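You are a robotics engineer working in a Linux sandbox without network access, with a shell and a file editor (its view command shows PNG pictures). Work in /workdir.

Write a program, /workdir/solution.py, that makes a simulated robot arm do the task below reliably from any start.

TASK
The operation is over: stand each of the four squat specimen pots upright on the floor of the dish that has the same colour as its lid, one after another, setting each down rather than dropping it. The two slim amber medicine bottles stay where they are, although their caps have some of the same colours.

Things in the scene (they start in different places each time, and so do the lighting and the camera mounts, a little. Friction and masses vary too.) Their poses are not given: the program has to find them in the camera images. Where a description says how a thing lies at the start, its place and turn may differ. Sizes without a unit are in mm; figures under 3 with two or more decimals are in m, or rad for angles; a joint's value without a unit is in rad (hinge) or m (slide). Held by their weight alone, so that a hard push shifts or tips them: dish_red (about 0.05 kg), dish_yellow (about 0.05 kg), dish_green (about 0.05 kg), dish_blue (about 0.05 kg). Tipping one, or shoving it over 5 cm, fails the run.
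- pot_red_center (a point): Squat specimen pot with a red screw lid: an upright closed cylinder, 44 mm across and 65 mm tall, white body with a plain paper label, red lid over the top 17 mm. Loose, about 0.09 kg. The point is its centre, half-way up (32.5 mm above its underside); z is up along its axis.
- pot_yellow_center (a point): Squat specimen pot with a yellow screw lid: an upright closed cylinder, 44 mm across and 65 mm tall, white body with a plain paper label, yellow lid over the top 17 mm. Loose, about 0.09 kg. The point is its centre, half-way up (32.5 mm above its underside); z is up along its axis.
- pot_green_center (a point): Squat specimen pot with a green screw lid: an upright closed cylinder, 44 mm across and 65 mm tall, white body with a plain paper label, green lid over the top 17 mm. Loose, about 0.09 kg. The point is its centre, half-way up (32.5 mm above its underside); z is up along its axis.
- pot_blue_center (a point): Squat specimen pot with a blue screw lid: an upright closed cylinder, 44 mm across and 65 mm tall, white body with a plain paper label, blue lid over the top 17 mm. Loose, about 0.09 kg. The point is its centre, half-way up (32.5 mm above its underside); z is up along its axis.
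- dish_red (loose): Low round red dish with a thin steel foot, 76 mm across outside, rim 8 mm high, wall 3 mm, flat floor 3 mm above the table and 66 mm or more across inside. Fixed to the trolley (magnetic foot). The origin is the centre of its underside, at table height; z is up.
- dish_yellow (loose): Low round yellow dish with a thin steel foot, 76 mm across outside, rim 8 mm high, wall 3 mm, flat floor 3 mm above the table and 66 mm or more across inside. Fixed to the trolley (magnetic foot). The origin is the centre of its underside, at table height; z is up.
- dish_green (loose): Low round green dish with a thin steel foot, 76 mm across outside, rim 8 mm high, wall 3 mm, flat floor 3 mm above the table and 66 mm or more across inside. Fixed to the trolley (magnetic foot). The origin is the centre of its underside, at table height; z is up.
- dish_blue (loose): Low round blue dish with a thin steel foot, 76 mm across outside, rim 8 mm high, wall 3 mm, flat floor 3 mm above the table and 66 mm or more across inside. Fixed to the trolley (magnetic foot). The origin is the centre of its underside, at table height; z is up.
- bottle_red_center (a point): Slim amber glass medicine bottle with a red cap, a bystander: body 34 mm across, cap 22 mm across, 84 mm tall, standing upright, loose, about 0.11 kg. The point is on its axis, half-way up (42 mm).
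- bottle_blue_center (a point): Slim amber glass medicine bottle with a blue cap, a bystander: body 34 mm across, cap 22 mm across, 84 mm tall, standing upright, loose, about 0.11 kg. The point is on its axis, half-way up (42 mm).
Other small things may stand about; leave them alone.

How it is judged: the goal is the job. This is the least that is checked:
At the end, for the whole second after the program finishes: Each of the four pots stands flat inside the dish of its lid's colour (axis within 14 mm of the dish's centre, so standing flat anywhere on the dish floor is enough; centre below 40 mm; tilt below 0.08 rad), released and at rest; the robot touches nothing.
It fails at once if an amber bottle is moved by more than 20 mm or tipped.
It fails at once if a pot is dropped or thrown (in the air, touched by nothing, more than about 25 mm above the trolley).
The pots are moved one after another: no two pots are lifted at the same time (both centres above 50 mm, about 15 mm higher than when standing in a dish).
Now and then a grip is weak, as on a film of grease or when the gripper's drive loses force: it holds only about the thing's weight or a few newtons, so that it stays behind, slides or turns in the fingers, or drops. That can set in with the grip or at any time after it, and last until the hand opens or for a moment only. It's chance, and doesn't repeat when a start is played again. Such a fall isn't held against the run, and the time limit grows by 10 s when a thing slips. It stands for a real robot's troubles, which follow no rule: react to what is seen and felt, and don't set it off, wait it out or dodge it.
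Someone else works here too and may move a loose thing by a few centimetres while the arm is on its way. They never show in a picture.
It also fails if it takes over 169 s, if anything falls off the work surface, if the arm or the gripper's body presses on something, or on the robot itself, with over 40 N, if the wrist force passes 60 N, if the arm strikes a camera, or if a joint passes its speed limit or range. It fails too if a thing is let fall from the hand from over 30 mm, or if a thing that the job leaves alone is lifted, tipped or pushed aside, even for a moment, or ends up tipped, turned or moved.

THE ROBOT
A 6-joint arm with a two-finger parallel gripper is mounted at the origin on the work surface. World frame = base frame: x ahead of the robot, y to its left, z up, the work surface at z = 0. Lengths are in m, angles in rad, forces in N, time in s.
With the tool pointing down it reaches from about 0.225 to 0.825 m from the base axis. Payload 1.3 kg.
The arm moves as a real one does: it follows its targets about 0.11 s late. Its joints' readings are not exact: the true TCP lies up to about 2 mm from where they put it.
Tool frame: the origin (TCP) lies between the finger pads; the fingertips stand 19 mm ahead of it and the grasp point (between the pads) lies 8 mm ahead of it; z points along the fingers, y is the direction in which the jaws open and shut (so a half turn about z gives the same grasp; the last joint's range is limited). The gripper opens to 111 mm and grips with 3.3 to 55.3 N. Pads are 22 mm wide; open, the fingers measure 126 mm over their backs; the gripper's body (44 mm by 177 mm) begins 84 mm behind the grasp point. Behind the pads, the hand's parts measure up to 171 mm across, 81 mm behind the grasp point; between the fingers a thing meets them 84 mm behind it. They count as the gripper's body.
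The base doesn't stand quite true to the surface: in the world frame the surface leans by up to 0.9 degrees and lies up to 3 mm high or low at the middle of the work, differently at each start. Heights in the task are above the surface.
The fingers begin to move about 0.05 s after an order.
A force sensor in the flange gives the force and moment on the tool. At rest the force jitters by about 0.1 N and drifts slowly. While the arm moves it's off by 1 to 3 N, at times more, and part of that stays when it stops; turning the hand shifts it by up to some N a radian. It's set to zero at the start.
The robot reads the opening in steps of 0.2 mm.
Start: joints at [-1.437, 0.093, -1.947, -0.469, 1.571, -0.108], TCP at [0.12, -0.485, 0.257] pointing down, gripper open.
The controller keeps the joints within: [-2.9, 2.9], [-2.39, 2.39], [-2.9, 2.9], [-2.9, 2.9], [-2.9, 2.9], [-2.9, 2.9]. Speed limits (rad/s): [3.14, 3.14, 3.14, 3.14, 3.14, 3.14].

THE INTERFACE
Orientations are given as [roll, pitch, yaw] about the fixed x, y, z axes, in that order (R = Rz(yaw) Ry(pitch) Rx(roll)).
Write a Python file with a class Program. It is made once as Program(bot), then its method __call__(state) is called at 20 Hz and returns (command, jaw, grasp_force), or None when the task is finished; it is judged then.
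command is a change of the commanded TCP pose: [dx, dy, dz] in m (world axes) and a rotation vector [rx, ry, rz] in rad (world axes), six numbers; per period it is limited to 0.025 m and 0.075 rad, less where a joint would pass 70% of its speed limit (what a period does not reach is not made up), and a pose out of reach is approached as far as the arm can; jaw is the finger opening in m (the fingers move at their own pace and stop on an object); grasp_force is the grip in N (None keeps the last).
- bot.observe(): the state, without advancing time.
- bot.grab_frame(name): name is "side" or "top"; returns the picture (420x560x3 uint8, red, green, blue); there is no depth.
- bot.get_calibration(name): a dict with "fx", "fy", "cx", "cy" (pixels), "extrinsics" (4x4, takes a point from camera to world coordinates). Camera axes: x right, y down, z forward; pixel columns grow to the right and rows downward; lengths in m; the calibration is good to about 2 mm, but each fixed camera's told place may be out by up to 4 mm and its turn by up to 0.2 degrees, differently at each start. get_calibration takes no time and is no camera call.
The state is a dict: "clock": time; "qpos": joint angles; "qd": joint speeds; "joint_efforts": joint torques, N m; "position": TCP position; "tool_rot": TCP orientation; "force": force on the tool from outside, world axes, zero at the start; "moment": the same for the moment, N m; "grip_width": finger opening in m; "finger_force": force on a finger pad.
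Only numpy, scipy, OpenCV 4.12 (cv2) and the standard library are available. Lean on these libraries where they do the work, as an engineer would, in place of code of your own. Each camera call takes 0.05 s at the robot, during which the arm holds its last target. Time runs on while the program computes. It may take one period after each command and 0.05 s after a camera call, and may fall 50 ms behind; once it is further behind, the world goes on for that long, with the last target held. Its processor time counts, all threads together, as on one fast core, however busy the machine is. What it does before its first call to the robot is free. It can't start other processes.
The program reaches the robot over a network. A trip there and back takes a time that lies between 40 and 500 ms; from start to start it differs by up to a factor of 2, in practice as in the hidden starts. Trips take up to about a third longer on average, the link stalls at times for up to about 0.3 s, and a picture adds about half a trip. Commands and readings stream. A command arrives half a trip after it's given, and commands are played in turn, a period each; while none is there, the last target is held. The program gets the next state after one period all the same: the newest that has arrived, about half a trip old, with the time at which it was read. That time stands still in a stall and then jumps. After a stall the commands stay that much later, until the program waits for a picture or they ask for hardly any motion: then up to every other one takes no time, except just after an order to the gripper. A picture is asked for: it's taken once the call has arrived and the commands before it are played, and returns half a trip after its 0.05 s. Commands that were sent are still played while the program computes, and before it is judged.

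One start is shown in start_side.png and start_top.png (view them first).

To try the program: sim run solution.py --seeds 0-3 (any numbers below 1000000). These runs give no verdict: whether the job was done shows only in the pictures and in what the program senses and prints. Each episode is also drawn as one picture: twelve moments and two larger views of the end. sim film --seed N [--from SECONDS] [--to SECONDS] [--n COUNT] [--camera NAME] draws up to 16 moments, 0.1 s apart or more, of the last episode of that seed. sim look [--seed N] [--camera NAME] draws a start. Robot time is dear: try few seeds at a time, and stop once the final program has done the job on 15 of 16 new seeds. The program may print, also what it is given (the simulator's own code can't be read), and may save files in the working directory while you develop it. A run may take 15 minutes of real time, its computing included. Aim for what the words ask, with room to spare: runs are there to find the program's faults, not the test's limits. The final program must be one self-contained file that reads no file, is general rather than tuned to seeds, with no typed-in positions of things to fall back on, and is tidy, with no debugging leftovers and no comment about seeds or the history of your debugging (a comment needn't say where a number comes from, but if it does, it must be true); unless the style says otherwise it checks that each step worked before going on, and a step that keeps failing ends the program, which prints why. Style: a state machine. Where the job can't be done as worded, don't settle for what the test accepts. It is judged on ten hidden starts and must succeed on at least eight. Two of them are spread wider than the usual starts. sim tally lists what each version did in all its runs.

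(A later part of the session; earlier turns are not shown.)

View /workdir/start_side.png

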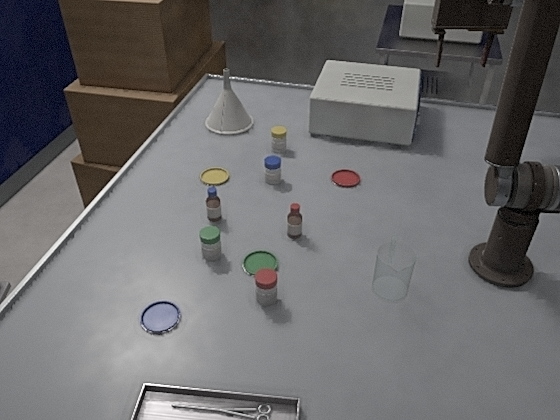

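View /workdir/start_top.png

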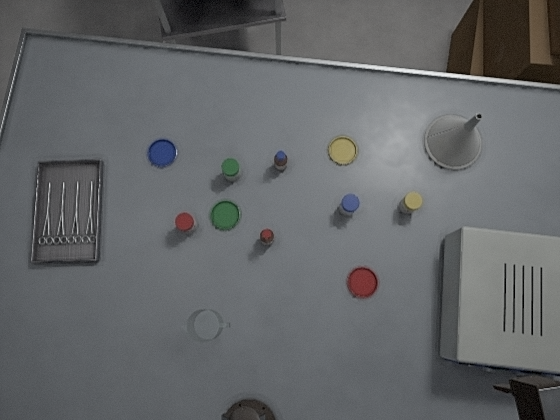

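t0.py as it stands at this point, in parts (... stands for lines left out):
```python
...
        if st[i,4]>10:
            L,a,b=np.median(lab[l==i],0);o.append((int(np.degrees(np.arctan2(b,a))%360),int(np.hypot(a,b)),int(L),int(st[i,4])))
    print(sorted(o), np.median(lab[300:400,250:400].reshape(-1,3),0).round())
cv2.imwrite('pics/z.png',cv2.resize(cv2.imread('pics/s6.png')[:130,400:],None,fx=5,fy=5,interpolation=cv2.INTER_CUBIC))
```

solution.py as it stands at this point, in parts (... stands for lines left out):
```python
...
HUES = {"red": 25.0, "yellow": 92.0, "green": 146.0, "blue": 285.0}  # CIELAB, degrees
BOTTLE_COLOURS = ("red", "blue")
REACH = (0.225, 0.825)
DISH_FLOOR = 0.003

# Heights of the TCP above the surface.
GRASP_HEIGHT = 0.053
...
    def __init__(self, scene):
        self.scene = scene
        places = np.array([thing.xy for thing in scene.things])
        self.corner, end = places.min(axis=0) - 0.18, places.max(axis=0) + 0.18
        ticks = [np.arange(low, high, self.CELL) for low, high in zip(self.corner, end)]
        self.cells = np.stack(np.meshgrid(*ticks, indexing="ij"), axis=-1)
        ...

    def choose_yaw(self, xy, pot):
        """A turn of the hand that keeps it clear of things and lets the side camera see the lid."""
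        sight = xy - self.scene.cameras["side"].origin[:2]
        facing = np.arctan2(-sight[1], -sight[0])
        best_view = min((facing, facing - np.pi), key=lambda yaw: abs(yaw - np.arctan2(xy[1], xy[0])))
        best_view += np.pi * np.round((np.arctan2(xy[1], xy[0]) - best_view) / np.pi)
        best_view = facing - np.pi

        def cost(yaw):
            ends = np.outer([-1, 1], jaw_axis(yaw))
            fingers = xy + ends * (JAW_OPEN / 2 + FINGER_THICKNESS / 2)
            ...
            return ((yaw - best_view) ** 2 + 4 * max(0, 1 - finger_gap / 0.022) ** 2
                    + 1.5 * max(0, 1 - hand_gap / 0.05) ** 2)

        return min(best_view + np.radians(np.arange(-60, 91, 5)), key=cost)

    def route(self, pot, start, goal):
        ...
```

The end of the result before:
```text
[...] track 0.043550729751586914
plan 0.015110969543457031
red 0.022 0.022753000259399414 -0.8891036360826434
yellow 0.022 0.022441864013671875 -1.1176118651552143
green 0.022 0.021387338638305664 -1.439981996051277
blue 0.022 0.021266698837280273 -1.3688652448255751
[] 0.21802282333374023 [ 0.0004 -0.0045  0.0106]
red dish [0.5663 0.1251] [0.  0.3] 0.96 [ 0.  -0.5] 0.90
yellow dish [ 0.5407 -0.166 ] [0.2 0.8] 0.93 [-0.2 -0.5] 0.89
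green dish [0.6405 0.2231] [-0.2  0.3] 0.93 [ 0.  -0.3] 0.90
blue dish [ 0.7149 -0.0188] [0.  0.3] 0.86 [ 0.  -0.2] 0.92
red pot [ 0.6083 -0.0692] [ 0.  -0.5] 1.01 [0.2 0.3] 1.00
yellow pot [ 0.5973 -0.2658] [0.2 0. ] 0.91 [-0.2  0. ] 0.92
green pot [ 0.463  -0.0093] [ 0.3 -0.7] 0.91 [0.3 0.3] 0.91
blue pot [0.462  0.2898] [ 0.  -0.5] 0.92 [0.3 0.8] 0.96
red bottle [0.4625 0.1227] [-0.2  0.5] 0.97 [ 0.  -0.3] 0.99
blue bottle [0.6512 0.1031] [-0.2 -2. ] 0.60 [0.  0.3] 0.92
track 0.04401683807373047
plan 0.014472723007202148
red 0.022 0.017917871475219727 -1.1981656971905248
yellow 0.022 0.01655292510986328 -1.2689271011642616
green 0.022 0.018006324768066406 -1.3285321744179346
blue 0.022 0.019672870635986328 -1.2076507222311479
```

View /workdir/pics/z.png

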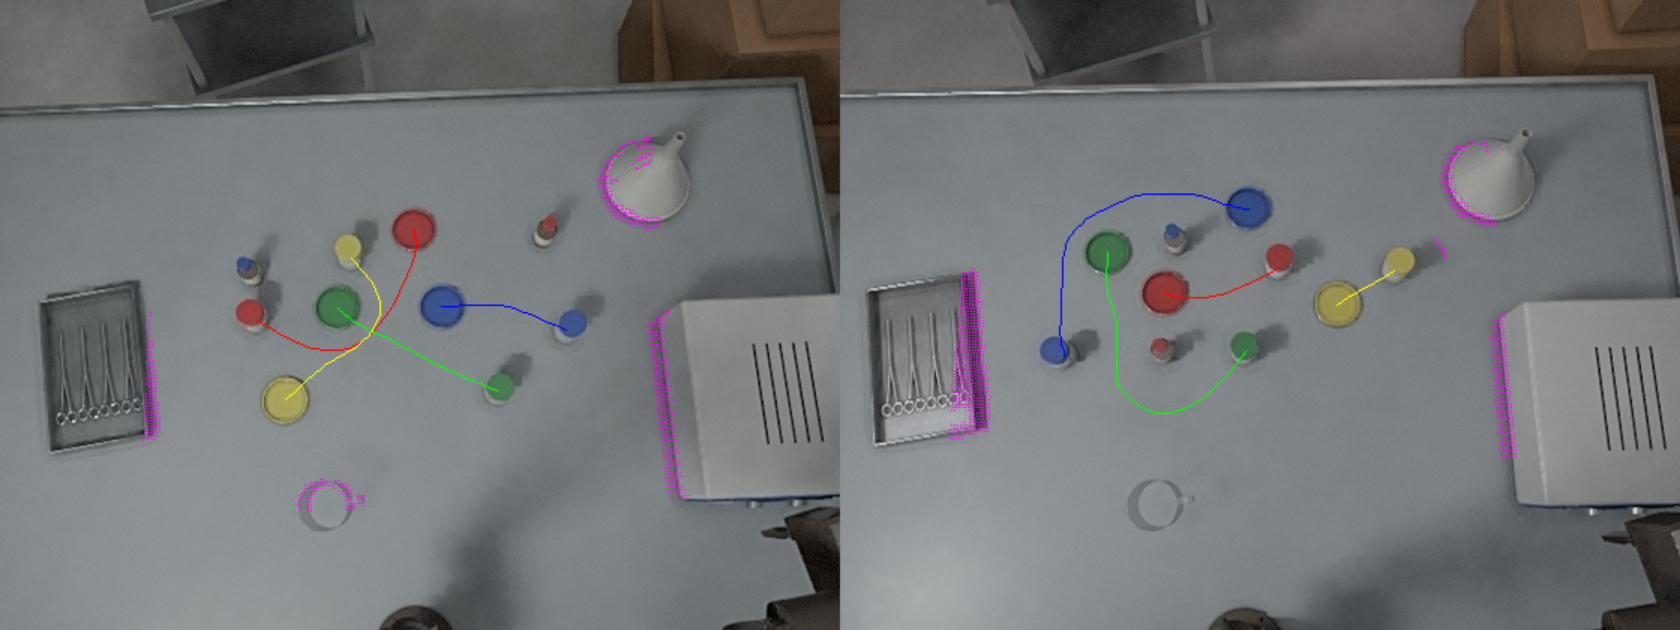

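```bash
cd /workdir; python3 - <<'E'
s=open('solution.py').read()
a=s.index('        sight = xy - self.scene.cameras["side"]');b=s.index('        def cost(yaw)')
s=s[:a]+'''        sight = xy - self.scene.cameras["side"].origin[:2]
        best_view = np.arctan2(sight[1], sight[0])
        yaws = best_view + np.radians(np.arange(-90, 91, 5))
        yaws = yaws[np.abs(yaws - np.arctan2(xy[1], xy[0])) < WRIST_RANGE]

'''+s[b:]
s=s.replace("min(best_view + np.radians(np.arange(-60, 91, 5)), key=cost)","min(yaws, key=cost)")
s=s.replace("DISH_FLOOR = 0.003\n","WRIST_RANGE = 2.6\nDISH_FLOOR = 0.003\n")
s=s.replace("- 0.18, places.max(axis=0) + 0.18","- 0.26, places.max(axis=0) + 0.26")
open('solution.py','w').write(s)
E
cat > dev.py <<'E'
import sys,pickle,os,numpy as np
sys.path.insert(0,'/workdir')
import solution as S
np.set_printoptions(precision=1,suppress=True)
class Program(S.Program):
    def __init__(s,bot):
        super().__init__(bot); s.log=[]; s.pics=[]; s.cal={n:bot.get_calibration(n) for n in('side','top')}
    def photograph(s,views):
        for v in views:
            c=s.scene.cameras[v]
            def load(p,c=c,v=v): s.pics.append((s.arm.clock,v,p)); S.Camera.load(c,p)
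            c.load=load
        super().photograph(views)
    def look(s,views,held=None):
        old=[t.xy.copy() for t in s.scene.things]
        yield from super().look(views,held)
        m=['%s %s'%(t,(t.xy-o)*1e3 if t.seen else 'unseen') for t,o in zip(s.scene.things,old) if t is not held and(not t.seen or S.distance(t.xy,o)>.003)]
        if m: print('          moved:',m)
    def sight_held_pot(s,h):
        r=super().sight_held_pot(h)
        print('          held h=%.1f'%(h*1e3),None if r is None else r*1e3,'tcp h %.1f'%(s.tcp_height()*1e3),'miss',(s.dish.xy-s.pot.xy)*1e3,'F',s.arm.state['force'],s.arm.state['grip_width'],'%.1f trip %.2f'%(s.arm.state['finger_force'],s.arm.trip))
        return r
    def __call__(s,st):
        r=super().__call__(st)
        s.log.append((st,s.arm.position,r))
        if r is None:
            n='%d'%(abs(s.cal['top']['extrinsics'][0,3])*1e6)
            print('log',n,s.scene.plane*1e3)
            pickle.dump(dict(log=s.log,pics=s.pics,cal=s.cal),open('/workdir/data/run_%s.pk'%n,'wb'))
        return r
E
sim run dev.py --seeds 0
```

```text
seed 0: ran (126.29 s, 0.32 s of it while the program computed)
  peaks (forces smoothed over 0.04 s; joint_speed as a share of its limit): {'wrist_N': 13.27, 'joint_speed': 0.24}
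  printed:
       0.0 s  survey
       1.2 s  choose
       1.2 s  approach
       5.7 s  descend
       8.9 s  grasp
              held h=0.0 [1.  0.5] tcp h 53.0 miss [-57.4 100.3] F [-0.3 -0.2  0.3] 0.043632000000000004 15.0 trip 0.22
      10.8 s  lift
              held h=22.6 [0.5 1.3] tcp h 75.6 miss [-57.3  99.4] F [-0.6  0.3 -1.5] 0.043632000000000004 15.0 trip 0.22
      12.7 s  carry
              held h=22.3 [ 0.8 -3.5] tcp h 75.3 miss [-37.2  65.4] F [-0.5  0.1 -0.8] 0.043632000000000004 15.0 trip 0.21
      14.5 s  carry
              held h=21.7 [ 2.2 -0.2] tcp h 74.7 miss [-2.1  0.4] F [-0.4  0.6 -1.2] 0.043632000000000004 15.0 trip 0.21
      16.5 s  centre
      16.7 s  set_down
              held h=3.0 [1.5 0. ] tcp h 55.3 miss [-1.6  4.7] F [-3.2  1.9 10. ] 0.043632000000000004 15.0 trip 0.20
      19.9 s  release
      20.6 s  withdraw
      22.4 s  choose
      22.4 s  approach
              moved: ['yellow dish [ 1.2 -3.3]']
      26.0 s  descend
              moved: ['yellow dish [-1.2  3. ]']
      29.3 s  grasp
              held h=0.0 [2.  1.3] tcp h 52.9 miss [-43.8 194.6] F [-0.7  0.5 -0.1] 0.043632000000000004 15.0 trip 0.21
      31.2 s  lift
              held h=22.0 [1.5 1.5] tcp h 74.9 miss [-43.7 193.6] F [-1.3  0.3 -0.9] 0.043632000000000004 15.0 trip 0.21
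      33.0 s  carry
              moved: ['yellow pot unseen']
              held h=22.0 [2.8 0. ] tcp h 74.9 miss [ 8.1 67.9] F [-1.1 -0.1 -0.8] 0.043632000000000004 15.0 trip 0.22
      35.6 s  carry
              moved: ['yellow dish unseen', 'blue dish unseen', 'yellow pot unseen', 'blue bottle [ 2.2 -2.3]']
              held h=22.0 [1.5 1.8] tcp h 74.9 miss [-0.1  0.8] F [-1.3 -0.  -0.7] 0.043632000000000004 15.0 trip 0.23
      37.7 s  centre
      37.8 s  set_down
              moved: ['yellow dish unseen', 'blue dish unseen', 'yellow pot unseen', 'blue bottle unseen']
              held h=3.0 [1.2 1.5] tcp h 55.2 miss [-2.5  0.2] F [-4.3  0.5  9.8] 0.043632000000000004 15.0 trip 0.22
      41.1 s  release
      41.9 s  withdraw
      43.5 s  choose
      43.5 s  approach
              moved: ['yellow dish [ 1.8 -2.8]']
      47.4 s  descend
              moved: ['yellow pot unseen']
      50.7 s  grasp
              moved: ['yellow dish unseen', 'yellow pot unseen']
              held h=0.0 [2.3 0.5] tcp h 52.9 miss [175.  233.2] F [-0.2 -0.1 -0.5] 0.043632000000000004 15.0 trip 0.21
      52.6 s  lift
              moved: ['yellow pot unseen']
              held h=22.2 [2.  0.5] tcp h 75.1 miss [174.8 233.5] F [-0.4  0.3 -1.3] 0.043632000000000004 15.0 trip 0.22
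      54.4 s  carry
              moved: ['red bottle [52.3 59.8]']
              held h=22.0 [ 2.3 -0.2] tcp h 74.8 miss [265.3  59.9] F [-2.8 -0.1 -1.3] 0.043632000000000004 15.0 trip 0.22
      57.6 s  carry
              moved: ['yellow dish unseen', 'yellow pot unseen', 'red bottle [ 1.  -3.3]']
              held h=21.9 [ 2.2 -1.5] tcp h 74.8 miss [124.6 183.3] F [-0.6 -0.6 -1. ] 0.043632000000000004 15.3 trip 0.22
      60.7 s  carry
              moved: ['blue dish unseen', 'red bottle [-0.5  4.3]']
              held h=21.9 [1.2 3. ] tcp h 74.7 miss [-41.  173.9] F [-2.   0.2 -1.2] 0.043632000000000004 15.0 trip 0.22
      63.7 s  carry
              held h=22.0 [1.5 1.8] tcp h 74.9 miss [-62.1  37.3] F [-2.4  0.  -1.2] 0.043632000000000004 15.0 trip 0.22
      66.6 s  carry
              moved: ['blue dish unseen', 'blue bottle unseen']
              held h=22.1 [1.5 2. ] tcp h 75.0 miss [ 0.1 -0.9] F [-2.1  0.2 -1.2] 0.043632000000000004 15.0 trip 0.21
      68.8 s  centre
      68.9 s  set_down
              moved: ['blue dish unseen', 'blue bottle unseen']
              held h=3.0 [2.  0.8] tcp h 56.5 miss [-2.7  1.2] F [-5.5 -0.7  9. ] 0.043632000000000004 15.0 trip 0.22
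      72.0 s  release
      72.8 s  withdraw
              moved: ['blue dish unseen', 'blue bottle [-9.5 -5.5]']
      74.4 s  choose
      74.5 s  approach
              moved: ['red dish [2.8 1.8]', 'yellow dish [ 1. -3.]', 'red bottle unseen', 'blue bottle [10.2  7.5]']
      78.4 s  descend
              moved: ['red dish unseen', 'yellow dish [ 33.5 -77.7]', 'red pot unseen', 'yellow pot [ 0.8 -3.8]', 'red bottle unseen', 'blue bottle [ 39.3 -28.7]']
      81.8 s  grasp
              moved: ['red dish unseen', 'green dish unseen', 'red pot unseen', 'red bottle unseen']
              held h=0.0 [2.5 1. ] tcp h 52.9 miss [ 249.9 -308.4] F [-0.8  0.2  0.1] 0.043632000000000004 15.0 trip 0.22
      83.6 s  lift
              moved: ['red dish unseen', 'red pot unseen', 'red bottle unseen']
              held h=22.3 [2.3 1.3] tcp h 75.2 miss [ 250.1 -309.4] F [-1.   0.1 -1. ] 0.043632000000000004 15.0 trip 0.21
      85.4 s  carry
              moved: ['red dish [-3.  -1.5]', 'yellow dish unseen']
              held h=22.3 [2.3 2.5] tcp h 75.2 miss [ 291.5 -172.9] F [ 0.1  0.5 -0.8] 0.043632000000000004 15.0 trip 0.21
      88.5 s  carry
              moved: ['yellow dish unseen', 'yellow pot unseen']
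              held h=21.8 [2.5 2.5] tcp h 74.7 miss [202.  -64.2] F [-1.   0.2 -0.8] 0.043632000000000004 15.0 trip 0.22
      91.7 s  carry
              held h=21.9 [1.8 0.5] tcp h 74.8 miss [68.3  5.3] F [-1.4  0.3 -0.7] 0.043632000000000004 15.0 trip 0.21
      94.4 s  carry
              held h=22.2 [1.2 0.3] tcp h 75.1 miss [0.2 1.9] F [-1.9  0.5 -1.1] 0.043632000000000004 15.0 trip 0.21
      96.4 s  centre
      96.6 s  set_down
              moved: ['blue bottle [-38.2  23.8]']
              held h=3.0 [ 2.5 -1.2] tcp h 57.9 miss [-4.4  3.4] F [-4.3  1.   7.6] 0.043632000000000004 15.0 trip 0.22
      99.5 s  release
     100.3 s  withdraw
     101.8 s  choose
     101.8 s  approach
     106.0 s  descend
     109.1 s  grasp
              held h=0.0 [1.5 0.5] tcp h 53.0 miss [ 29.9 -72.7] F [-0.1  0.2 -0.5] 0.043632000000000004 15.0 trip 0.22
     111.0 s  lift
              moved: ['yellow dish [-34.2  80. ]']
              held h=22.4 [1.5 0.8] tcp h 75.4 miss [-4.8  7.1] F [-0.5  0.6 -1.6] 0.043632000000000004 15.0 trip 0.23
     112.9 s  carry
              held h=21.6 [ 2.8 -1.5] tcp h 74.7 miss [-0.5  1. ] F [-0.2  0.1 -1.2] 0.043632000000000004 15.0 trip 0.22
     114.1 s  centre
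     114.3 s  set_down
              held h=3.0 [0.5 4.3] tcp h 53.0 miss [-1.3 -2.2] F [-3.7  1.9 12.4] 0.043632000000000004 15.0 trip 0.22
     117.9 s  release
     118.7 s  withdraw
     120.3 s  choose
     120.3 s  inspect
    Done. Off centre: red 3.3 mm, yellow 6.1 mm, green 2.7 mm, blue 3.1 mm
    log 255838 [ 0.4 -4.6 10.5]
seed 0 drawn, picture: /workdir/pics/film_3_0.png
1 run
```

View /workdir/pics/film_3_0.png

```bash
cd /workdir; cat > v.py <<'E'
import pickle,sys,cv2,numpy as np
d=pickle.load(open('data/run_%s.pk'%sys.argv[1],'rb'))
ts=[float(x) for x in sys.argv[2:]]
o=[]
for t in ts:
    v='top' if t<0 else 'side'
    c,v,p=min((x for x in d['pics'] if x[1]==v),key=lambda x:abs(x[0]-abs(t)))
    im=cv2.resize(p[70:390,100:460,::-1],None,fx=1.7,fy=1.7,interpolation=cv2.INTER_CUBIC);cv2.putText(im,'%.1f'%c,(5,20),0,.7,(0,255,255),2);o.append(im)
while len(o)%3:o.append(o[0]*0)
cv2.imwrite('pics/z.png',np.vstack([np.hstack(o[i:i+3]) for i in range(0,len(o),3)]))
E
python3 v.py 255838 14.5 19.9 -26 37.7 57.6 68.8 74.4 81 99.5
python3 - <<'E'
import pickle,numpy as np
np.set_printoptions(precision=1,suppress=True,linewidth=200)
d=pickle.load(open('/workdir/data/run_255838.pk','rb'))
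for st,p,r in d['log']:
    if 7.5<st['clock']<10.8 or 16<st['clock']<21.5: print('%.2f'%st['clock'],st['position']*1e3,p*1e3,st['force'],'%.3f %.4f'%(abs(st['qd']).max(),st['grip_width']),st['tool_rot']*1e3)
E
```

View /workdir/pics/z.png

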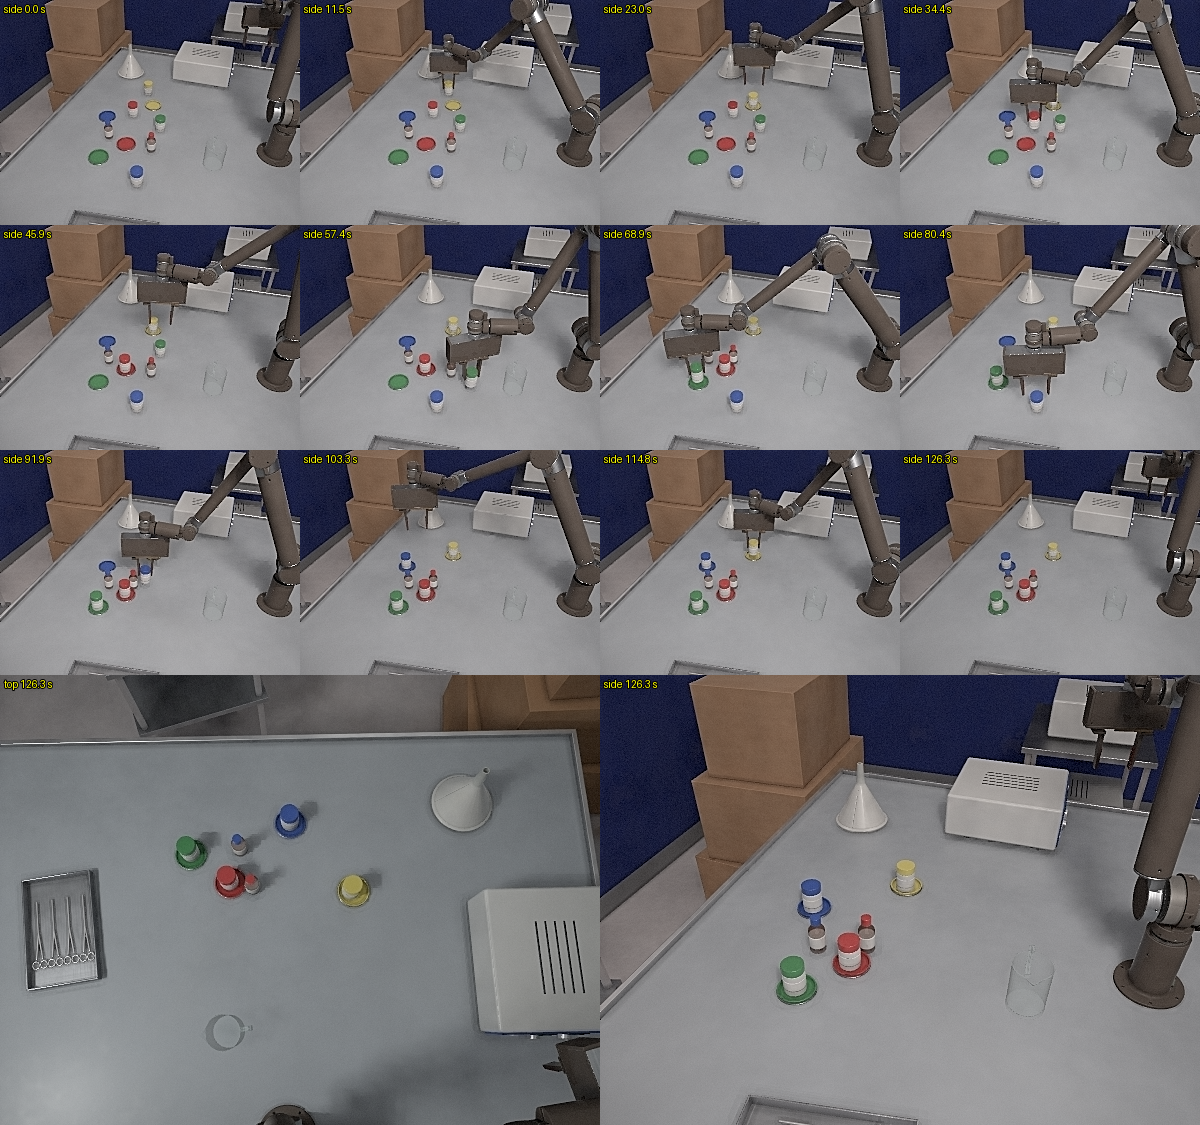

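```text
7.55 [ 596.3 -266.5   94.3] [ 597.3 -265.8   92.6] [-0.5  0.4  0. ] 0.006 0.0739 [ 3140.4     1.  -1270.7]
7.60 [ 596.3 -266.5   94.3] [ 597.3 -265.8   91. ] [-0.5  0.3 -0.1] 0.007 0.0739 [ 3140.4     1.  -1270.6]
7.65 [ 596.4 -266.4   94.3] [ 597.3 -265.8   89.2] [-0.5  0.3 -0.1] 0.002 0.0739 [ 3140.4     1.  -1270.6]
7.70 [ 596.3 -266.5   94.2] [ 597.3 -265.8   87.3] [-0.5  0.4 -0.1] 0.005 0.0739 [ 3140.3     1.1 -1270.6]
7.73 [ 596.3 -266.5   94.3] [ 597.3 -265.8   85.4] [-0.4  0.5 -0.1] 0.001 0.0739 [ 3140.3     1.  -1270.6]
7.81 [ 596.3 -266.5   94.3] [ 597.3 -265.8   83.4] [-0.4  0.5 -0.3] 0.011 0.0739 [ 3140.4     1.  -1270.7]
7.86 [ 596.8 -266.7   94.1] [ 597.3 -265.8   81.5] [-0.1  0.2  0.5] 0.055 0.0739 [ 3141.5    -0.3 -1270.5]
7.91 [ 597.1 -266.5   93.2] [ 597.3 -265.8   79.5] [-0.6  0.7  0.3] 0.057 0.0739 [-3141.3    -0.5 -1270.2]
7.93 [ 597.3 -266.4   92.6] [ 597.3 -265.8   77.5] [-0.3  0.8  0. ] 0.066 0.0739 [-3141.1    -0.7 -1269.9]
7.98 [ 597.8 -266.4   91.4] [ 597.3 -265.8   75.6] [-0.9  0.  -0.1] 0.084 0.0739 [-3140.6    -1.3 -1269.5]
8.05 [ 598.4 -266.6   89.5] [ 597.3 -265.8   73.6] [-0.3  0.5 -0. ] 0.090 0.0739 [-3139.4    -2.4 -1269.2]
8.11 [ 598.3 -266.4   87.1] [ 597.3 -265.8   71.7] [-0.3  0.2  0.4] 0.085 0.0739 [-3139.8    -2.1 -1269.1]
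8.16 [ 598.  -266.1   84.6] [ 597.3 -265.8   69.7] [-0.8  0.1 -0.1] 0.087 0.0739 [-3140.7    -1.1 -1269. ]
8.19 [ 597.9 -266.    83.1] [ 597.3 -265.8   67.8] [-0.6  0.4  0.2] 0.090 0.0739 [-3141.     -0.8 -1268.9]
8.26 [ 597.7 -265.9   80.3] [ 597.3 -265.8   65.8] [-0.2 -0.1  0.1] 0.093 0.0739 [-3141.3    -0.6 -1268.9]
8.30 [ 597.7 -265.9   78.6] [ 597.3 -265.8   63.8] [-0.3 -0.   0.1] 0.090 0.0739 [-3141.3    -0.5 -1268.9]
8.36 [ 597.6 -265.8   76.2] [ 597.3 -265.8   61.9] [-0.7 -0.7  0.2] 0.091 0.0739 [-3141.6    -0.3 -1268.9]
8.41 [ 597.5 -265.8   74.1] [ 597.3 -265.8   59.9] [-0.8  0.   0.2] 0.092 0.0739 [ 3141.6    -0.2 -1268.9]
8.45 [ 597.5 -265.8   72.5] [ 597.3 -265.8   58. ] [-0.9  0.2  0.4] 0.090 0.0739 [ 3141.5    -0.1 -1268.9]
8.49 [ 597.4 -265.7   70.8] [ 597.3 -265.8   56.1] [-0.4  0.2  0.2] 0.091 0.0739 [ 3141.4    -0.1 -1268.8]
8.53 [ 597.4 -265.7   69.2] [ 597.3 -265.8   54.3] [-0.4  0.6 -0.2] 0.089 0.0739 [ 3141.4    -0.1 -1268.9]
8.60 [ 597.4 -265.7   66.5] [ 597.3 -265.8   52.7] [-0.4 -0.2 -0.2] 0.091 0.0739 [ 3141.4    -0.  -1268.9]
8.66 [ 597.4 -265.7   64.3] [ 597.3 -265.8   51.6] [-0.7 -0.5 -0.4] 0.089 0.0739 [ 3141.4    -0.  -1268.8]
8.69 [ 597.3 -265.7   62.9] [ 597.3 -265.8   50.8] [-0.7  0.   0. ] 0.089 0.0739 [ 3141.3     0.1 -1268.9]
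8.76 [ 597.3 -265.7   60.3] [ 597.3 -265.8   50.4] [ 0.2  0.4 -0. ] 0.087 0.0739 [ 3141.3     0.1 -1268.8]
8.81 [ 597.3 -265.7   58.4] [ 597.3 -265.8   50.2] [-0.4  0.2 -0.2] 0.087 0.0739 [ 3141.3     0.1 -1268.9]
8.83 [ 597.3 -265.7   57.4] [ 597.3 -265.8   50.2] [-0.7  0.3 -0.3] 0.083 0.0739 [ 3141.3     0.1 -1268.8]
8.87 [ 597.3 -265.7   56.1] [ 597.3 -265.8   50.2] [-0.8  0.2 -0.4] 0.079 0.0739 [ 3141.3     0.1 -1268.9]
8.94 [ 597.2 -265.6   53.5] [ 597.3 -265.8   50.2] [-0.9 -0.2 -0.2] 0.069 0.0739 [ 3141.      0.3 -1268.9]
8.99 [ 597.2 -265.6   52.1] [ 597.3 -265.8   50.2] [-0.7 -0.2  0.4] 0.051 0.0739 [ 3140.9     0.5 -1268.9]
9.05 [ 597.2 -265.6   51. ] [ 597.3 -265.8   50.2] [-1.  -0.3 -0.2] 0.035 0.0739 [ 3140.9     0.4 -1268.9]
9.11 [ 597.2 -265.6   50.4] [ 597.3 -265.8   50.2] [-1.  -0.2 -0.1] 0.019 0.0739 [ 3141.      0.3 -1268.8]
9.16 [ 597.3 -265.7   50.2] [ 597.3 -265.8   50.2] [-0.6  0.1 -0. ] 0.012 0.0739 [ 3141.2     0.2 -1268.8]
9.20 [ 597.3 -265.7   50.2] [ 597.3 -265.8   50.2] [-0.7 -0.1 -0.1] 0.007 0.0739 [ 3141.3     0.  -1268.9]
9.23 [ 597.4 -265.7   50.2] [ 597.3 -265.8   50.2] [-0.8 -0.   0. ] 0.003 0.0739 [ 3141.4    -0.1 -1268.9]
9.28 [ 597.4 -265.7   50.2] [ 597.3 -265.8   50.2] [-0.7  0.   0.1] 0.002 0.0739 [ 3141.5    -0.1 -1268.8]
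9.32 [ 597.4 -265.7   50.2] [ 597.3 -265.8   50.2] [-0.8  0.1  0.1] 0.002 0.0739 [ 3141.5    -0.2 -1268.8]
9.40 [ 597.4 -265.7   50.2] [ 597.4 -265.7   50.2] [-0.6 -0.1  0.1] 0.002 0.0739 [ 3141.5    -0.1 -1268.8]
9.45 [ 597.4 -265.7   50.2] [ 597.3 -265.8   50.2] [-0.7  0.  -0. ] 0.003 0.0739 [ 3141.5    -0.2 -1268.9]
9.45 [ 597.4 -265.7   50.2] [ 597.3 -265.8   50.2] [-0.7  0.  -0. ] 0.003 0.0739 [ 3141.5    -0.2 -1268.9]
9.55 [ 597.4 -265.7   50.2] [ 597.3 -265.8   50.2] [-0.7  0.   0.2] 0.002 0.0739 [ 3141.5    -0.1 -1268.8]
9.60 [ 597.4 -265.7   50.2] [ 597.3 -265.8   50.2] [-0.7 -0.   0.2] 0.003 0.0739 [ 3141.5    -0.1 -1268.8]
9.66 [ 597.4 -265.7   50.2] [ 597.3 -265.8   50.2] [-0.7 -0.2  0. ] 0.001 0.0739 [ 3141.5    -0.1 -1268.9]
9.71 [ 597.4 -265.7   50.2] [ 597.3 -265.8   50.2] [-0.7  0.  -0. ] 0.002 0.0739 [ 3141.5    -0.1 -1268.9]
9.73 [ 597.4 -265.7   50.2] [ 597.3 -265.8   50.2] [-0.8  0.   0. ] 0.002 0.0739 [ 3141.5    -0.1 -1268.8]
9.78 [ 597.4 -265.7   50.2] [ 597.3 -265.8   50.2] [-0.8 -0.1  0.2] 0.002 0.0739 [ 3141.5    -0.1 -1268.9]
9.86 [ 597.4 -265.7   50.2] [ 597.3 -265.8   50.2] [-1. -0.  0.] 0.004 0.0729 [-3141.6     0.  -1268.8]
9.90 [ 597.4 -265.6   50.2] [ 597.3 -265.8   50.2] [-0.8  0.1  0.1] 0.002 0.0687 [-3141.5     0.1 -1268.8]
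9.93 [ 597.4 -265.6   50.2] [ 597.3 -265.8   50.2] [-0.9  0.   0.1] 0.005 0.0642 [-3141.5     0.1 -1268.8]
10.00 [ 597.4 -265.6   50.2] [ 597.3 -265.8   50.2] [-0.6 -0.2  0.1] 0.002 0.0541 [-3141.5     0.1 -1268.9]
10.05 [ 597.4 -265.7   50.2] [ 597.3 -265.8   50.2] [-1.3  1.6  1.7] 0.165 0.0465 [ 3141.4    -0.1 -1268.8]
10.11 [ 597.1 -266.2   50.2] [ 597.3 -265.8   50.2] [-0.9  0.2  0.8] 0.010 0.0436 [ 3139.9    -1.7 -1268.9]
10.14 [ 597.1 -266.1   50.2] [ 597.3 -265.8   50.2] [-0.7  0.2  0.1] 0.011 0.0436 [ 3139.9    -1.6 -1268.6]
10.21 [ 597.1 -266.2   50.1] [ 597.3 -265.8   50.2] [-0.4  0.1 -0.2] 0.004 0.0436 [ 3139.6    -1.8 -1268.7]
10.24 [ 597.1 -266.1   50.1] [ 597.3 -265.8   50.2] [-0.4 -0.   0.2] 0.003 0.0436 [ 3139.8    -1.6 -1268.6]
10.31 [ 597.1 -266.1   50.2] [ 597.3 -265.8   50.2] [-0.5 -0.2 -0.2] 0.002 0.0436 [ 3139.7    -1.8 -1268.6]
10.36 [ 597.1 -266.2   50.1] [ 597.3 -265.8   50.2] [-0.4 -0.1  0. ] 0.002 0.0436 [ 3139.8    -1.7 -1268.7]
10.78 [ 597.1 -266.1   50.1] [ 597.3 -265.8   50.2] [-0.3 -0.2  0.3] 0.002 0.0436 [ 3139.8    -1.7 -1268.7]
16.02 [ 540.6 -164.2   73.4] [ 540.1 -165.6   73.4] [-0.5  0.3 -1.3] 0.014 0.0436 [-3141.      0.7 -1289.1]
16.05 [ 540.7 -164.1   73.4] [ 539.9 -166.    73.4] [-0.5  0.2 -1.4] 0.011 0.0436 [-3140.7     1.1 -1289.1]
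16.12 [ 540.6 -164.1   73.3] [ 539.9 -166.    73.4] [-0.3  0.4 -1.5] 0.002 0.0436 [-3140.9     1.  -1289.1]
16.52 [ 540.3 -164.4   73.2] [ 539.7 -166.    73.4] [-0.4  0.6 -1.2] 0.011 0.0436 [ 3141.1     0.2 -1289.4]
16.58 [ 540.1 -164.9   73.2] [ 538.9 -165.8   73.4] [-0.4  0.3 -1.3] 0.012 0.0436 [ 3140.8    -0.2 -1290.1]
16.61 [ 540.1 -165.1   73.2] [ 538.1 -165.7   73.4] [-0.3  0.3 -1.5] 0.012 0.0436 [ 3140.7    -0.3 -1290.3]
16.66 [ 540.  -165.3   73.2] [ 537.8 -165.6   73.4] [-0.5  0.4 -1.3] 0.009 0.0436 [ 3140.8    -0.3 -1290.8]
16.73 [ 539.9 -165.7   73.2] [ 537.8 -165.6   73.4] [-0.4  0.6 -1.2] 0.006 0.0436 [ 3140.7    -0.2 -1291.5]
16.77 [ 539.8 -165.9   73.2] [ 537.8 -165.6   73.3] [-0.5  0.4 -1.4] 0.007 0.0436 [ 3140.8    -0.3 -1291.8]
16.83 [ 539.7 -166.    73.3] [ 537.8 -165.6   73. ] [-0.1  0.4 -1.5] 0.023 0.0436 [ 3140.9    -0.3 -1292.2]
16.88 [ 539.2 -166.    73.5] [ 537.8 -165.6   72.4] [-0.1  0.3 -1.2] 0.034 0.0436 [ 3141.1    -0.5 -1292.5]
16.93 [ 538.6 -166.    73.6] [ 537.8 -165.6   71.6] [ 0.1  0.  -1.4] 0.041 0.0436 [ 3141.2    -0.6 -1292.8]
16.98 [ 538.  -166.    73.5] [ 537.8 -165.6   70.5] [-0.1  0.1 -1.2] 0.024 0.0436 [ 3141.     -0.4 -1292.7]
17.02 [ 537.7 -166.    73.5] [ 537.8 -165.6   69.2] [-0.4 -0.1 -1.2] 0.012 0.0436 [ 3140.8    -0.6 -1292.7]
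17.07 [ 537.6 -166.    73.5] [ 537.8 -165.6   67.9] [-0.3  0.2 -1.2] 0.010 0.0436 [ 3140.9    -0.7 -1292.7]
17.11 [ 537.6 -166.    73.5] [ 537.8 -165.6   66.5] [-0.2  0.2 -1. ] 0.009 0.0436 [ 3141.1    -0.7 -1292.7]
17.16 [ 537.7 -166.1   73.5] [ 537.8 -165.6   65.1] [-0.4  0.2 -1.1] 0.017 0.0436 [ 3141.4    -1.  -1292.6]
17.21 [ 537.8 -166.1   73.6] [ 537.8 -165.6   63.7] [-0.1  0.1 -1.5] 0.033 0.0436 [-3141.     -1.7 -1292.5]
17.27 [ 538.  -166.2   73.9] [ 537.8 -165.6   62.4] [-0.1  0.1 -1.4] 0.046 0.0436 [-3139.4    -2.9 -1292.5]
17.32 [ 538.3 -166.3   74.1] [ 537.8 -165.6   61.3] [-0.5  0.1 -1.6] 0.060 0.0436 [-3137.7    -4.3 -1292.5]
17.38 [ 538.9 -166.5   74.2] [ 537.8 -165.6   60.5] [-0.2 -0.3 -1. ] 0.086 0.0436 [-3135.2    -6.3 -1292.4]
17.43 [ 539.1 -166.6   73.2] [ 537.8 -165.6   59.9] [-0.4 -0.  -1.2] 0.068 0.0436 [-3134.7    -6.5 -1292.4]
17.48 [ 538.5 -166.4   70.6] [ 537.8 -165.6   59.6] [-0.2  0.1 -1.9] 0.087 0.0436 [-3136.9    -4.9 -1292.5]
17.51 [ 538.3 -166.3   69.5] [ 537.8 -165.6   59.5] [-0.4 -0.1 -2. ] 0.088 0.0436 [-3137.8    -4.3 -1292.4]
17.58 [ 538.  -166.2   66.4] [ 537.8 -165.6   59.5] [-0.4  0.3 -1.6] 0.080 0.0436 [-3139.2    -3.1 -1292.4]
17.61 [ 538.  -166.2   65.5] [ 537.8 -165.6   59.5] [-0.5  0.7 -1.6] 0.078 0.0436 [-3139.6    -2.8 -1292.5]
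17.65 [ 537.9 -166.2   64. ] [ 537.8 -165.6   59.4] [-0.4  0.2 -1.8] 0.070 0.0436 [-3140.2    -2.3 -1292.4]
17.73 [ 537.7 -166.1   61.8] [ 537.8 -165.6   59.3] [-0.9  0.5 -1.4] 0.050 0.0436 [-3141.3    -1.4 -1292.4]
17.77 [ 537.6 -166.1   60.8] [ 537.8 -165.6   59.2] [-0.5  0.5 -1.3] 0.035 0.0436 [ 3141.5    -1.1 -1292.5]
17.82 [ 537.6 -166.1   60.3] [ 537.8 -165.6   58.9] [-0.6  0.3 -1.1] 0.024 0.0436 [ 3141.3    -1.  -1292.4]
17.88 [ 537.6 -166.1   59.9] [ 537.8 -165.6   58.6] [-0.4  0.5 -1.4] 0.012 0.0436 [ 3141.2    -0.9 -1292.4]
17.93 [ 537.6 -166.1   59.7] [ 537.8 -165.6   58.2] [-0.5  0.5 -1.2] 0.006 0.0436 [ 3141.1    -0.9 -1292.4]
17.95 [ 537.6 -166.1   59.6] [ 537.8 -165.6   57.8] [-0.5  0.5 -1.1] 0.007 0.0436 [ 3141.1    -0.8 -1292.4]
17.99 [ 537.7 -166.1   59.6] [ 537.8 -165.6   57.4] [-0.4  0.5 -1. ] 0.004 0.0436 [ 3141.1    -0.8 -1292.3]
18.07 [ 537.7 -166.1   59.4] [ 537.8 -165.6   57. ] [-0.2  0.4 -0.9] 0.005 0.0436 [ 3141.1    -0.9 -1292.4]
18.13 [ 537.7 -166.1   59.2] [ 537.8 -165.6   56.6] [-0.4  0.4 -0.9] 0.011 0.0436 [ 3141.2    -0.8 -1292.3]
18.18 [ 537.7 -166.1   59.1] [ 537.8 -165.6   56.2] [-0.2  0.3 -1.3] 0.015 0.0436 [ 3141.2    -0.8 -1292.4]
18.22 [ 537.8 -166.1   58.9] [ 537.8 -165.6   55.8] [-0.5 -0.  -1.1] 0.016 0.0436 [ 3141.2    -1.  -1292.4]
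18.26 [ 537.8 -166.1   58.6] [ 537.8 -165.6   55.4] [-0.5  0.1 -1.1] 0.019 0.0436 [ 3141.4    -0.9 -1292.4]
18.32 [ 537.7 -166.1   58.1] [ 537.8 -165.6   55. ] [-0.3 -0.1 -1. ] 0.019 0.0436 [ 3141.2    -0.9 -1292.4]
18.37 [ 537.5 -166.    57.5] [ 537.8 -165.6   54.6] [-0.4 -0.2 -0.9] 0.020 0.0436 [ 3140.7    -0.4 -1292.4]
18.38 [ 537.4 -166.    57.4] [ 537.8 -165.6   54.2] [-0.4  0.2 -0.9] 0.020 0.0436 [ 3140.5    -0.3 -1292.5]
18.48 [ 537.5 -166.    56.6] [ 537.8 -165.6   53.8] [-0.3 -0.2 -1.1] 0.021 0.0436 [ 3140.7    -0.4 -1292.4]
18.52 [ 537.5 -166.    56.3] [ 537.8 -165.6   53.4] [-0.4 -0.1 -0.7] 0.019 0.0436 [ 3140.7    -0.5 -1292.4]
18.58 [ 537.5 -166.    55.8] [ 537.8 -165.6   53. ] [-0.3  0.  -0.8] 0.021 0.0436 [ 3140.8    -0.5 -1292.4]
18.63 [ 537.5 -166.    55.5] [ 537.8 -165.6   52.6] [-0.4  0.1 -1.4] 0.017 0.0436 [ 3140.6    -0.4 -1292.4]
18.68 [ 537.5 -166.    55.2] [ 537.8 -165.6   52.1] [-0.6  0.3 -1. ] 0.021 0.0436 [ 3140.8    -0.5 -1292.4]
18.73 [ 537.6 -166.    54.9] [ 537.8 -165.6   51.7] [-0.4  0.4 -0.9] 0.021 0.0436 [ 3140.9    -0.5 -1292.3]
18.78 [ 537.6 -166.1   54.5] [ 537.8 -165.6   51.3] [-0.4  0.3 -0.9] 0.022 0.0436 [ 3140.8    -0.6 -1292.4]
18.82 [ 537.6 -166.    54.1] [ 537.8 -165.6   50.9] [-0.4  0.4 -1.2] 0.020 0.0436 [ 3140.8    -0.5 -1292.4]
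18.88 [ 537.7 -166.1   53.8] [ 537.8 -165.6   50.5] [-0.3  0.2 -0.7] 0.027 0.0436 [ 3141.1    -1.  -1292.5]
18.93 [ 537.9 -166.2   53.8] [ 537.8 -165.6   50.1] [-0.7  0.4  0.8] 0.029 0.0436 [-3141.2    -1.8 -1293.2]
18.97 [ 538.1 -166.4   53.8] [ 537.8 -165.6   49.7] [-1.2  0.6  1.6] 0.029 0.0436 [-3140.9    -2.4 -1293.7]
19.02 [ 538.3 -166.5   53.8] [ 537.8 -165.6   49.7] [-1.4  0.4  2.8] 0.029 0.0436 [-3140.4    -3.5 -1293.7]
19.08 [ 538.6 -166.8   53.8] [ 537.8 -165.6   49.7] [-1.9  0.8  4.6] 0.029 0.0436 [-3139.5    -4.7 -1293.5]
19.13 [ 538.9 -166.9   53.8] [ 537.8 -165.6   49.7] [-2.1  1.1  6.2] 0.030 0.0436 [-3139.     -5.8 -1293.2]
19.18 [ 539.1 -167.1   53.8] [ 537.8 -165.6   49.7] [-2.7  1.2  7.4] 0.031 0.0436 [-3138.3    -6.8 -1293.2]
19.23 [ 539.4 -167.3   53.8] [ 537.8 -165.6   49.7] [-2.8  1.9  8.4] 0.031 0.0436 [-3137.7    -7.9 -1293.2]
19.28 [ 539.6 -167.5   53.8] [ 537.8 -165.6   49.7] [-3.1  1.7  8.8] 0.030 0.0436 [-3137.1    -8.9 -1293.2]
19.33 [ 539.8 -167.6   53.7] [ 537.8 -165.6   49.7] [-3.4  1.7  9.3] 0.023 0.0436 [-3136.5    -9.8 -1293.2]
19.38 [ 539.9 -167.7   53.8] [ 537.8 -165.6   49.7] [-3.5  1.9 10. ] 0.009 0.0436 [-3136.2   -10.4 -1293.2]
19.43 [ 540.  -167.8   53.8] [ 537.8 -165.6   49.7] [-3.3  1.9 10. ] 0.005 0.0436 [-3136.    -10.6 -1293.2]
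19.48 [ 540.  -167.8   53.8] [ 537.8 -165.6   49.7] [-3.3  1.8  9.5] 0.004 0.0436 [-3136.    -10.7 -1293.2]
19.88 [ 540.  -167.8   53.8] [ 537.8 -165.6   49.7] [-3.2  1.9 10. ] 0.003 0.0436 [-3136.    -10.7 -1293.2]
19.95 [ 540.  -167.8   53.8] [ 537.8 -165.6   49.7] [-3.3  1.7 10. ] 0.003 0.0436 [-3136.    -10.7 -1293.2]
20.00 [ 540.  -167.7   53.8] [ 537.8 -165.6   49.7] [-3.2  1.9  9.9] 0.001 0.0436 [-3136.    -10.7 -1293.1]
20.04 [ 540.  -167.8   53.8] [ 537.8 -165.6   49.7] [-3.2  1.8 10. ] 0.001 0.0436 [-3136.    -10.7 -1293.2]
20.10 [ 540.  -167.8   53.8] [ 537.8 -165.6   49.7] [-3.3  1.8 10. ] 0.004 0.0436 [-3135.9   -10.8 -1293.2]
20.14 [ 540.  -167.8   53.8] [ 537.8 -165.6   49.7] [-3.3  1.6 10. ] 0.002 0.0436 [-3136.    -10.7 -1293.2]
20.19 [ 539.7 -167.2   52.7] [ 537.8 -165.6   49.7] [ 0.6 -0.3  1.3] 0.115 0.0455 [-3136.6    -7.2 -1293. ]
20.24 [ 537.3 -166.3   49.6] [ 537.8 -165.6   49.7] [-1.5  0.1 -1.3] 0.101 0.0513 [ 3140.2    -1.7 -1293.2]
20.29 [ 537.3 -166.6   49.5] [ 537.8 -165.6   49.7] [-0.3  0.1 -0.3] 0.030 0.0584 [ 3139.3    -3.8 -1292.6]
20.35 [ 537.7 -166.4   49.7] [ 537.8 -165.6   49.7] [-0.3 -0.1  0.2] 0.020 0.0673 [ 3141.5    -2.3 -1292.9]
20.40 [ 537.3 -165.9   49.2] [ 537.8 -165.6   49.7] [-0.6  0.  -0.5] 0.035 0.0717 [ 3140.6    -0.7 -1292.6]
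20.45 [ 537.7 -166.2   49.7] [ 537.8 -165.6   49.7] [-0.2  0.   0. ] 0.012 0.0731 [-3141.3    -1.7 -1292.7]
20.49 [ 537.7 -166.2   49.7] [ 537.8 -165.6   49.7] [-0.4 -0.1 -0.1] 0.013 0.0737 [-3141.2    -1.5 -1292.6]
20.53 [ 537.4 -165.9   49.3] [ 537.8 -165.6   49.7] [-0.2  0.1 -0.5] 0.012 0.0739 [ 3141.1    -0.6 -1292.4]
20.58 [ 537.6 -166.    49.5] [ 537.8 -165.6   49.7] [-0.   0.3 -0. ] 0.014 0.0739 [-3141.4    -1.1 -1292.4]
20.64 [ 537.7 -166.1   49.6] [ 537.8 -165.6   49.8] [ 0.  -0.3 -0.2] 0.012 0.0739 [-3141.3    -1.3 -1292.6]
20.69 [ 537.3 -165.9   49.2] [ 537.8 -165.6   50.2] [-0.1  0.3 -0.4] 0.016 0.0739 [ 3140.6    -0.1 -1292.4]
20.72 [ 537.3 -165.9   49.2] [ 537.8 -165.6   51.2] [-0.3  0.2 -0.5] 0.008 0.0739 [ 3140.6    -0.2 -1292.4]
20.77 [ 537.5 -166.1   49.5] [ 537.8 -165.6   53.1] [-0.4 -0.   0.2] 0.004 0.0739 [ 3141.1    -0.8 -1292.6]
20.83 [ 537.3 -165.9   49.2] [ 537.8 -165.6   56. ] [-0.5  0.1  0.2] 0.025 0.0739 [ 3140.4    -0.  -1292.4]
20.88 [ 537.3 -165.9   49.3] [ 537.8 -165.6   59.7] [-0.4 -0.   0. ] 0.011 0.0739 [ 3140.5    -0.2 -1292.4]
20.95 [ 537.3 -165.9   49.3] [ 537.8 -165.6   64. ] [-0.5  0.2 -0.1] 0.004 0.0739 [ 3140.4    -0.1 -1292.5]
20.99 [ 537.2 -165.8   49.1] [ 537.8 -165.6   68.6] [-0.5  0.1 -0. ] 0.015 0.0739 [ 3139.9     0.4 -1292.4]
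21.04 [ 537.1 -165.8   49.1] [ 537.8 -165.6   73.3] [-0.5  0.   0. ] 0.024 0.0739 [ 3139.3     0.7 -1292.4]
21.08 [ 536.8 -165.7   48.8] [ 537.8 -165.6   78. ] [-0.2 -0.3  0.1] 0.051 0.0739 [ 3138.2     1.6 -1292.5]
21.15 [ 535.8 -165.2   48.1] [ 537.8 -165.6   82.7] [ 0.3  0.3 -0. ] 0.125 0.0739 [ 3134.2     5.  -1292.4]
21.20 [ 534.4 -164.8   48.2] [ 537.8 -165.6   87.5] [-0.7  0.1 -0.7] 0.161 0.0739 [ 3129.7     8.2 -1292.7]
21.22 [ 534.2 -164.7   48.9] [ 537.8 -165.6   92.2] [ 0.1 -0.2 -0.6] 0.154 0.0739 [ 3129.2     8.6 -1292.6]
21.27 [ 534.2 -164.6   52.5] [ 537.8 -165.6   96.9] [ 0.3  0.4 -0.2] 0.203 0.0739 [ 3130.1     8.2 -1292.5]
21.32 [ 533.8 -164.4   56.9] [ 537.8 -165.6  101.6] [-1.   0.8 -0.9] 0.236 0.0739 [ 3130.1     8.1 -1292.5]
21.36 [ 533.9 -164.5   61. ] [ 537.8 -165.6  106.2] [-0.6  0.3  0.1] 0.245 0.0739 [ 3130.8     7.6 -1292.5]
21.44 [ 535.3 -165.    70.9] [ 537.8 -165.6  110.5] [-1.   0.3  0. ] 0.256 0.0739 [ 3134.9     4.4 -1292.4]
21.49 [ 535.9 -165.4   76.7] [ 537.8 -165.6  114.2] [-0.9  0.2 -0.6] 0.267 0.0739 [ 3136.7     2.8 -1292.5]
```

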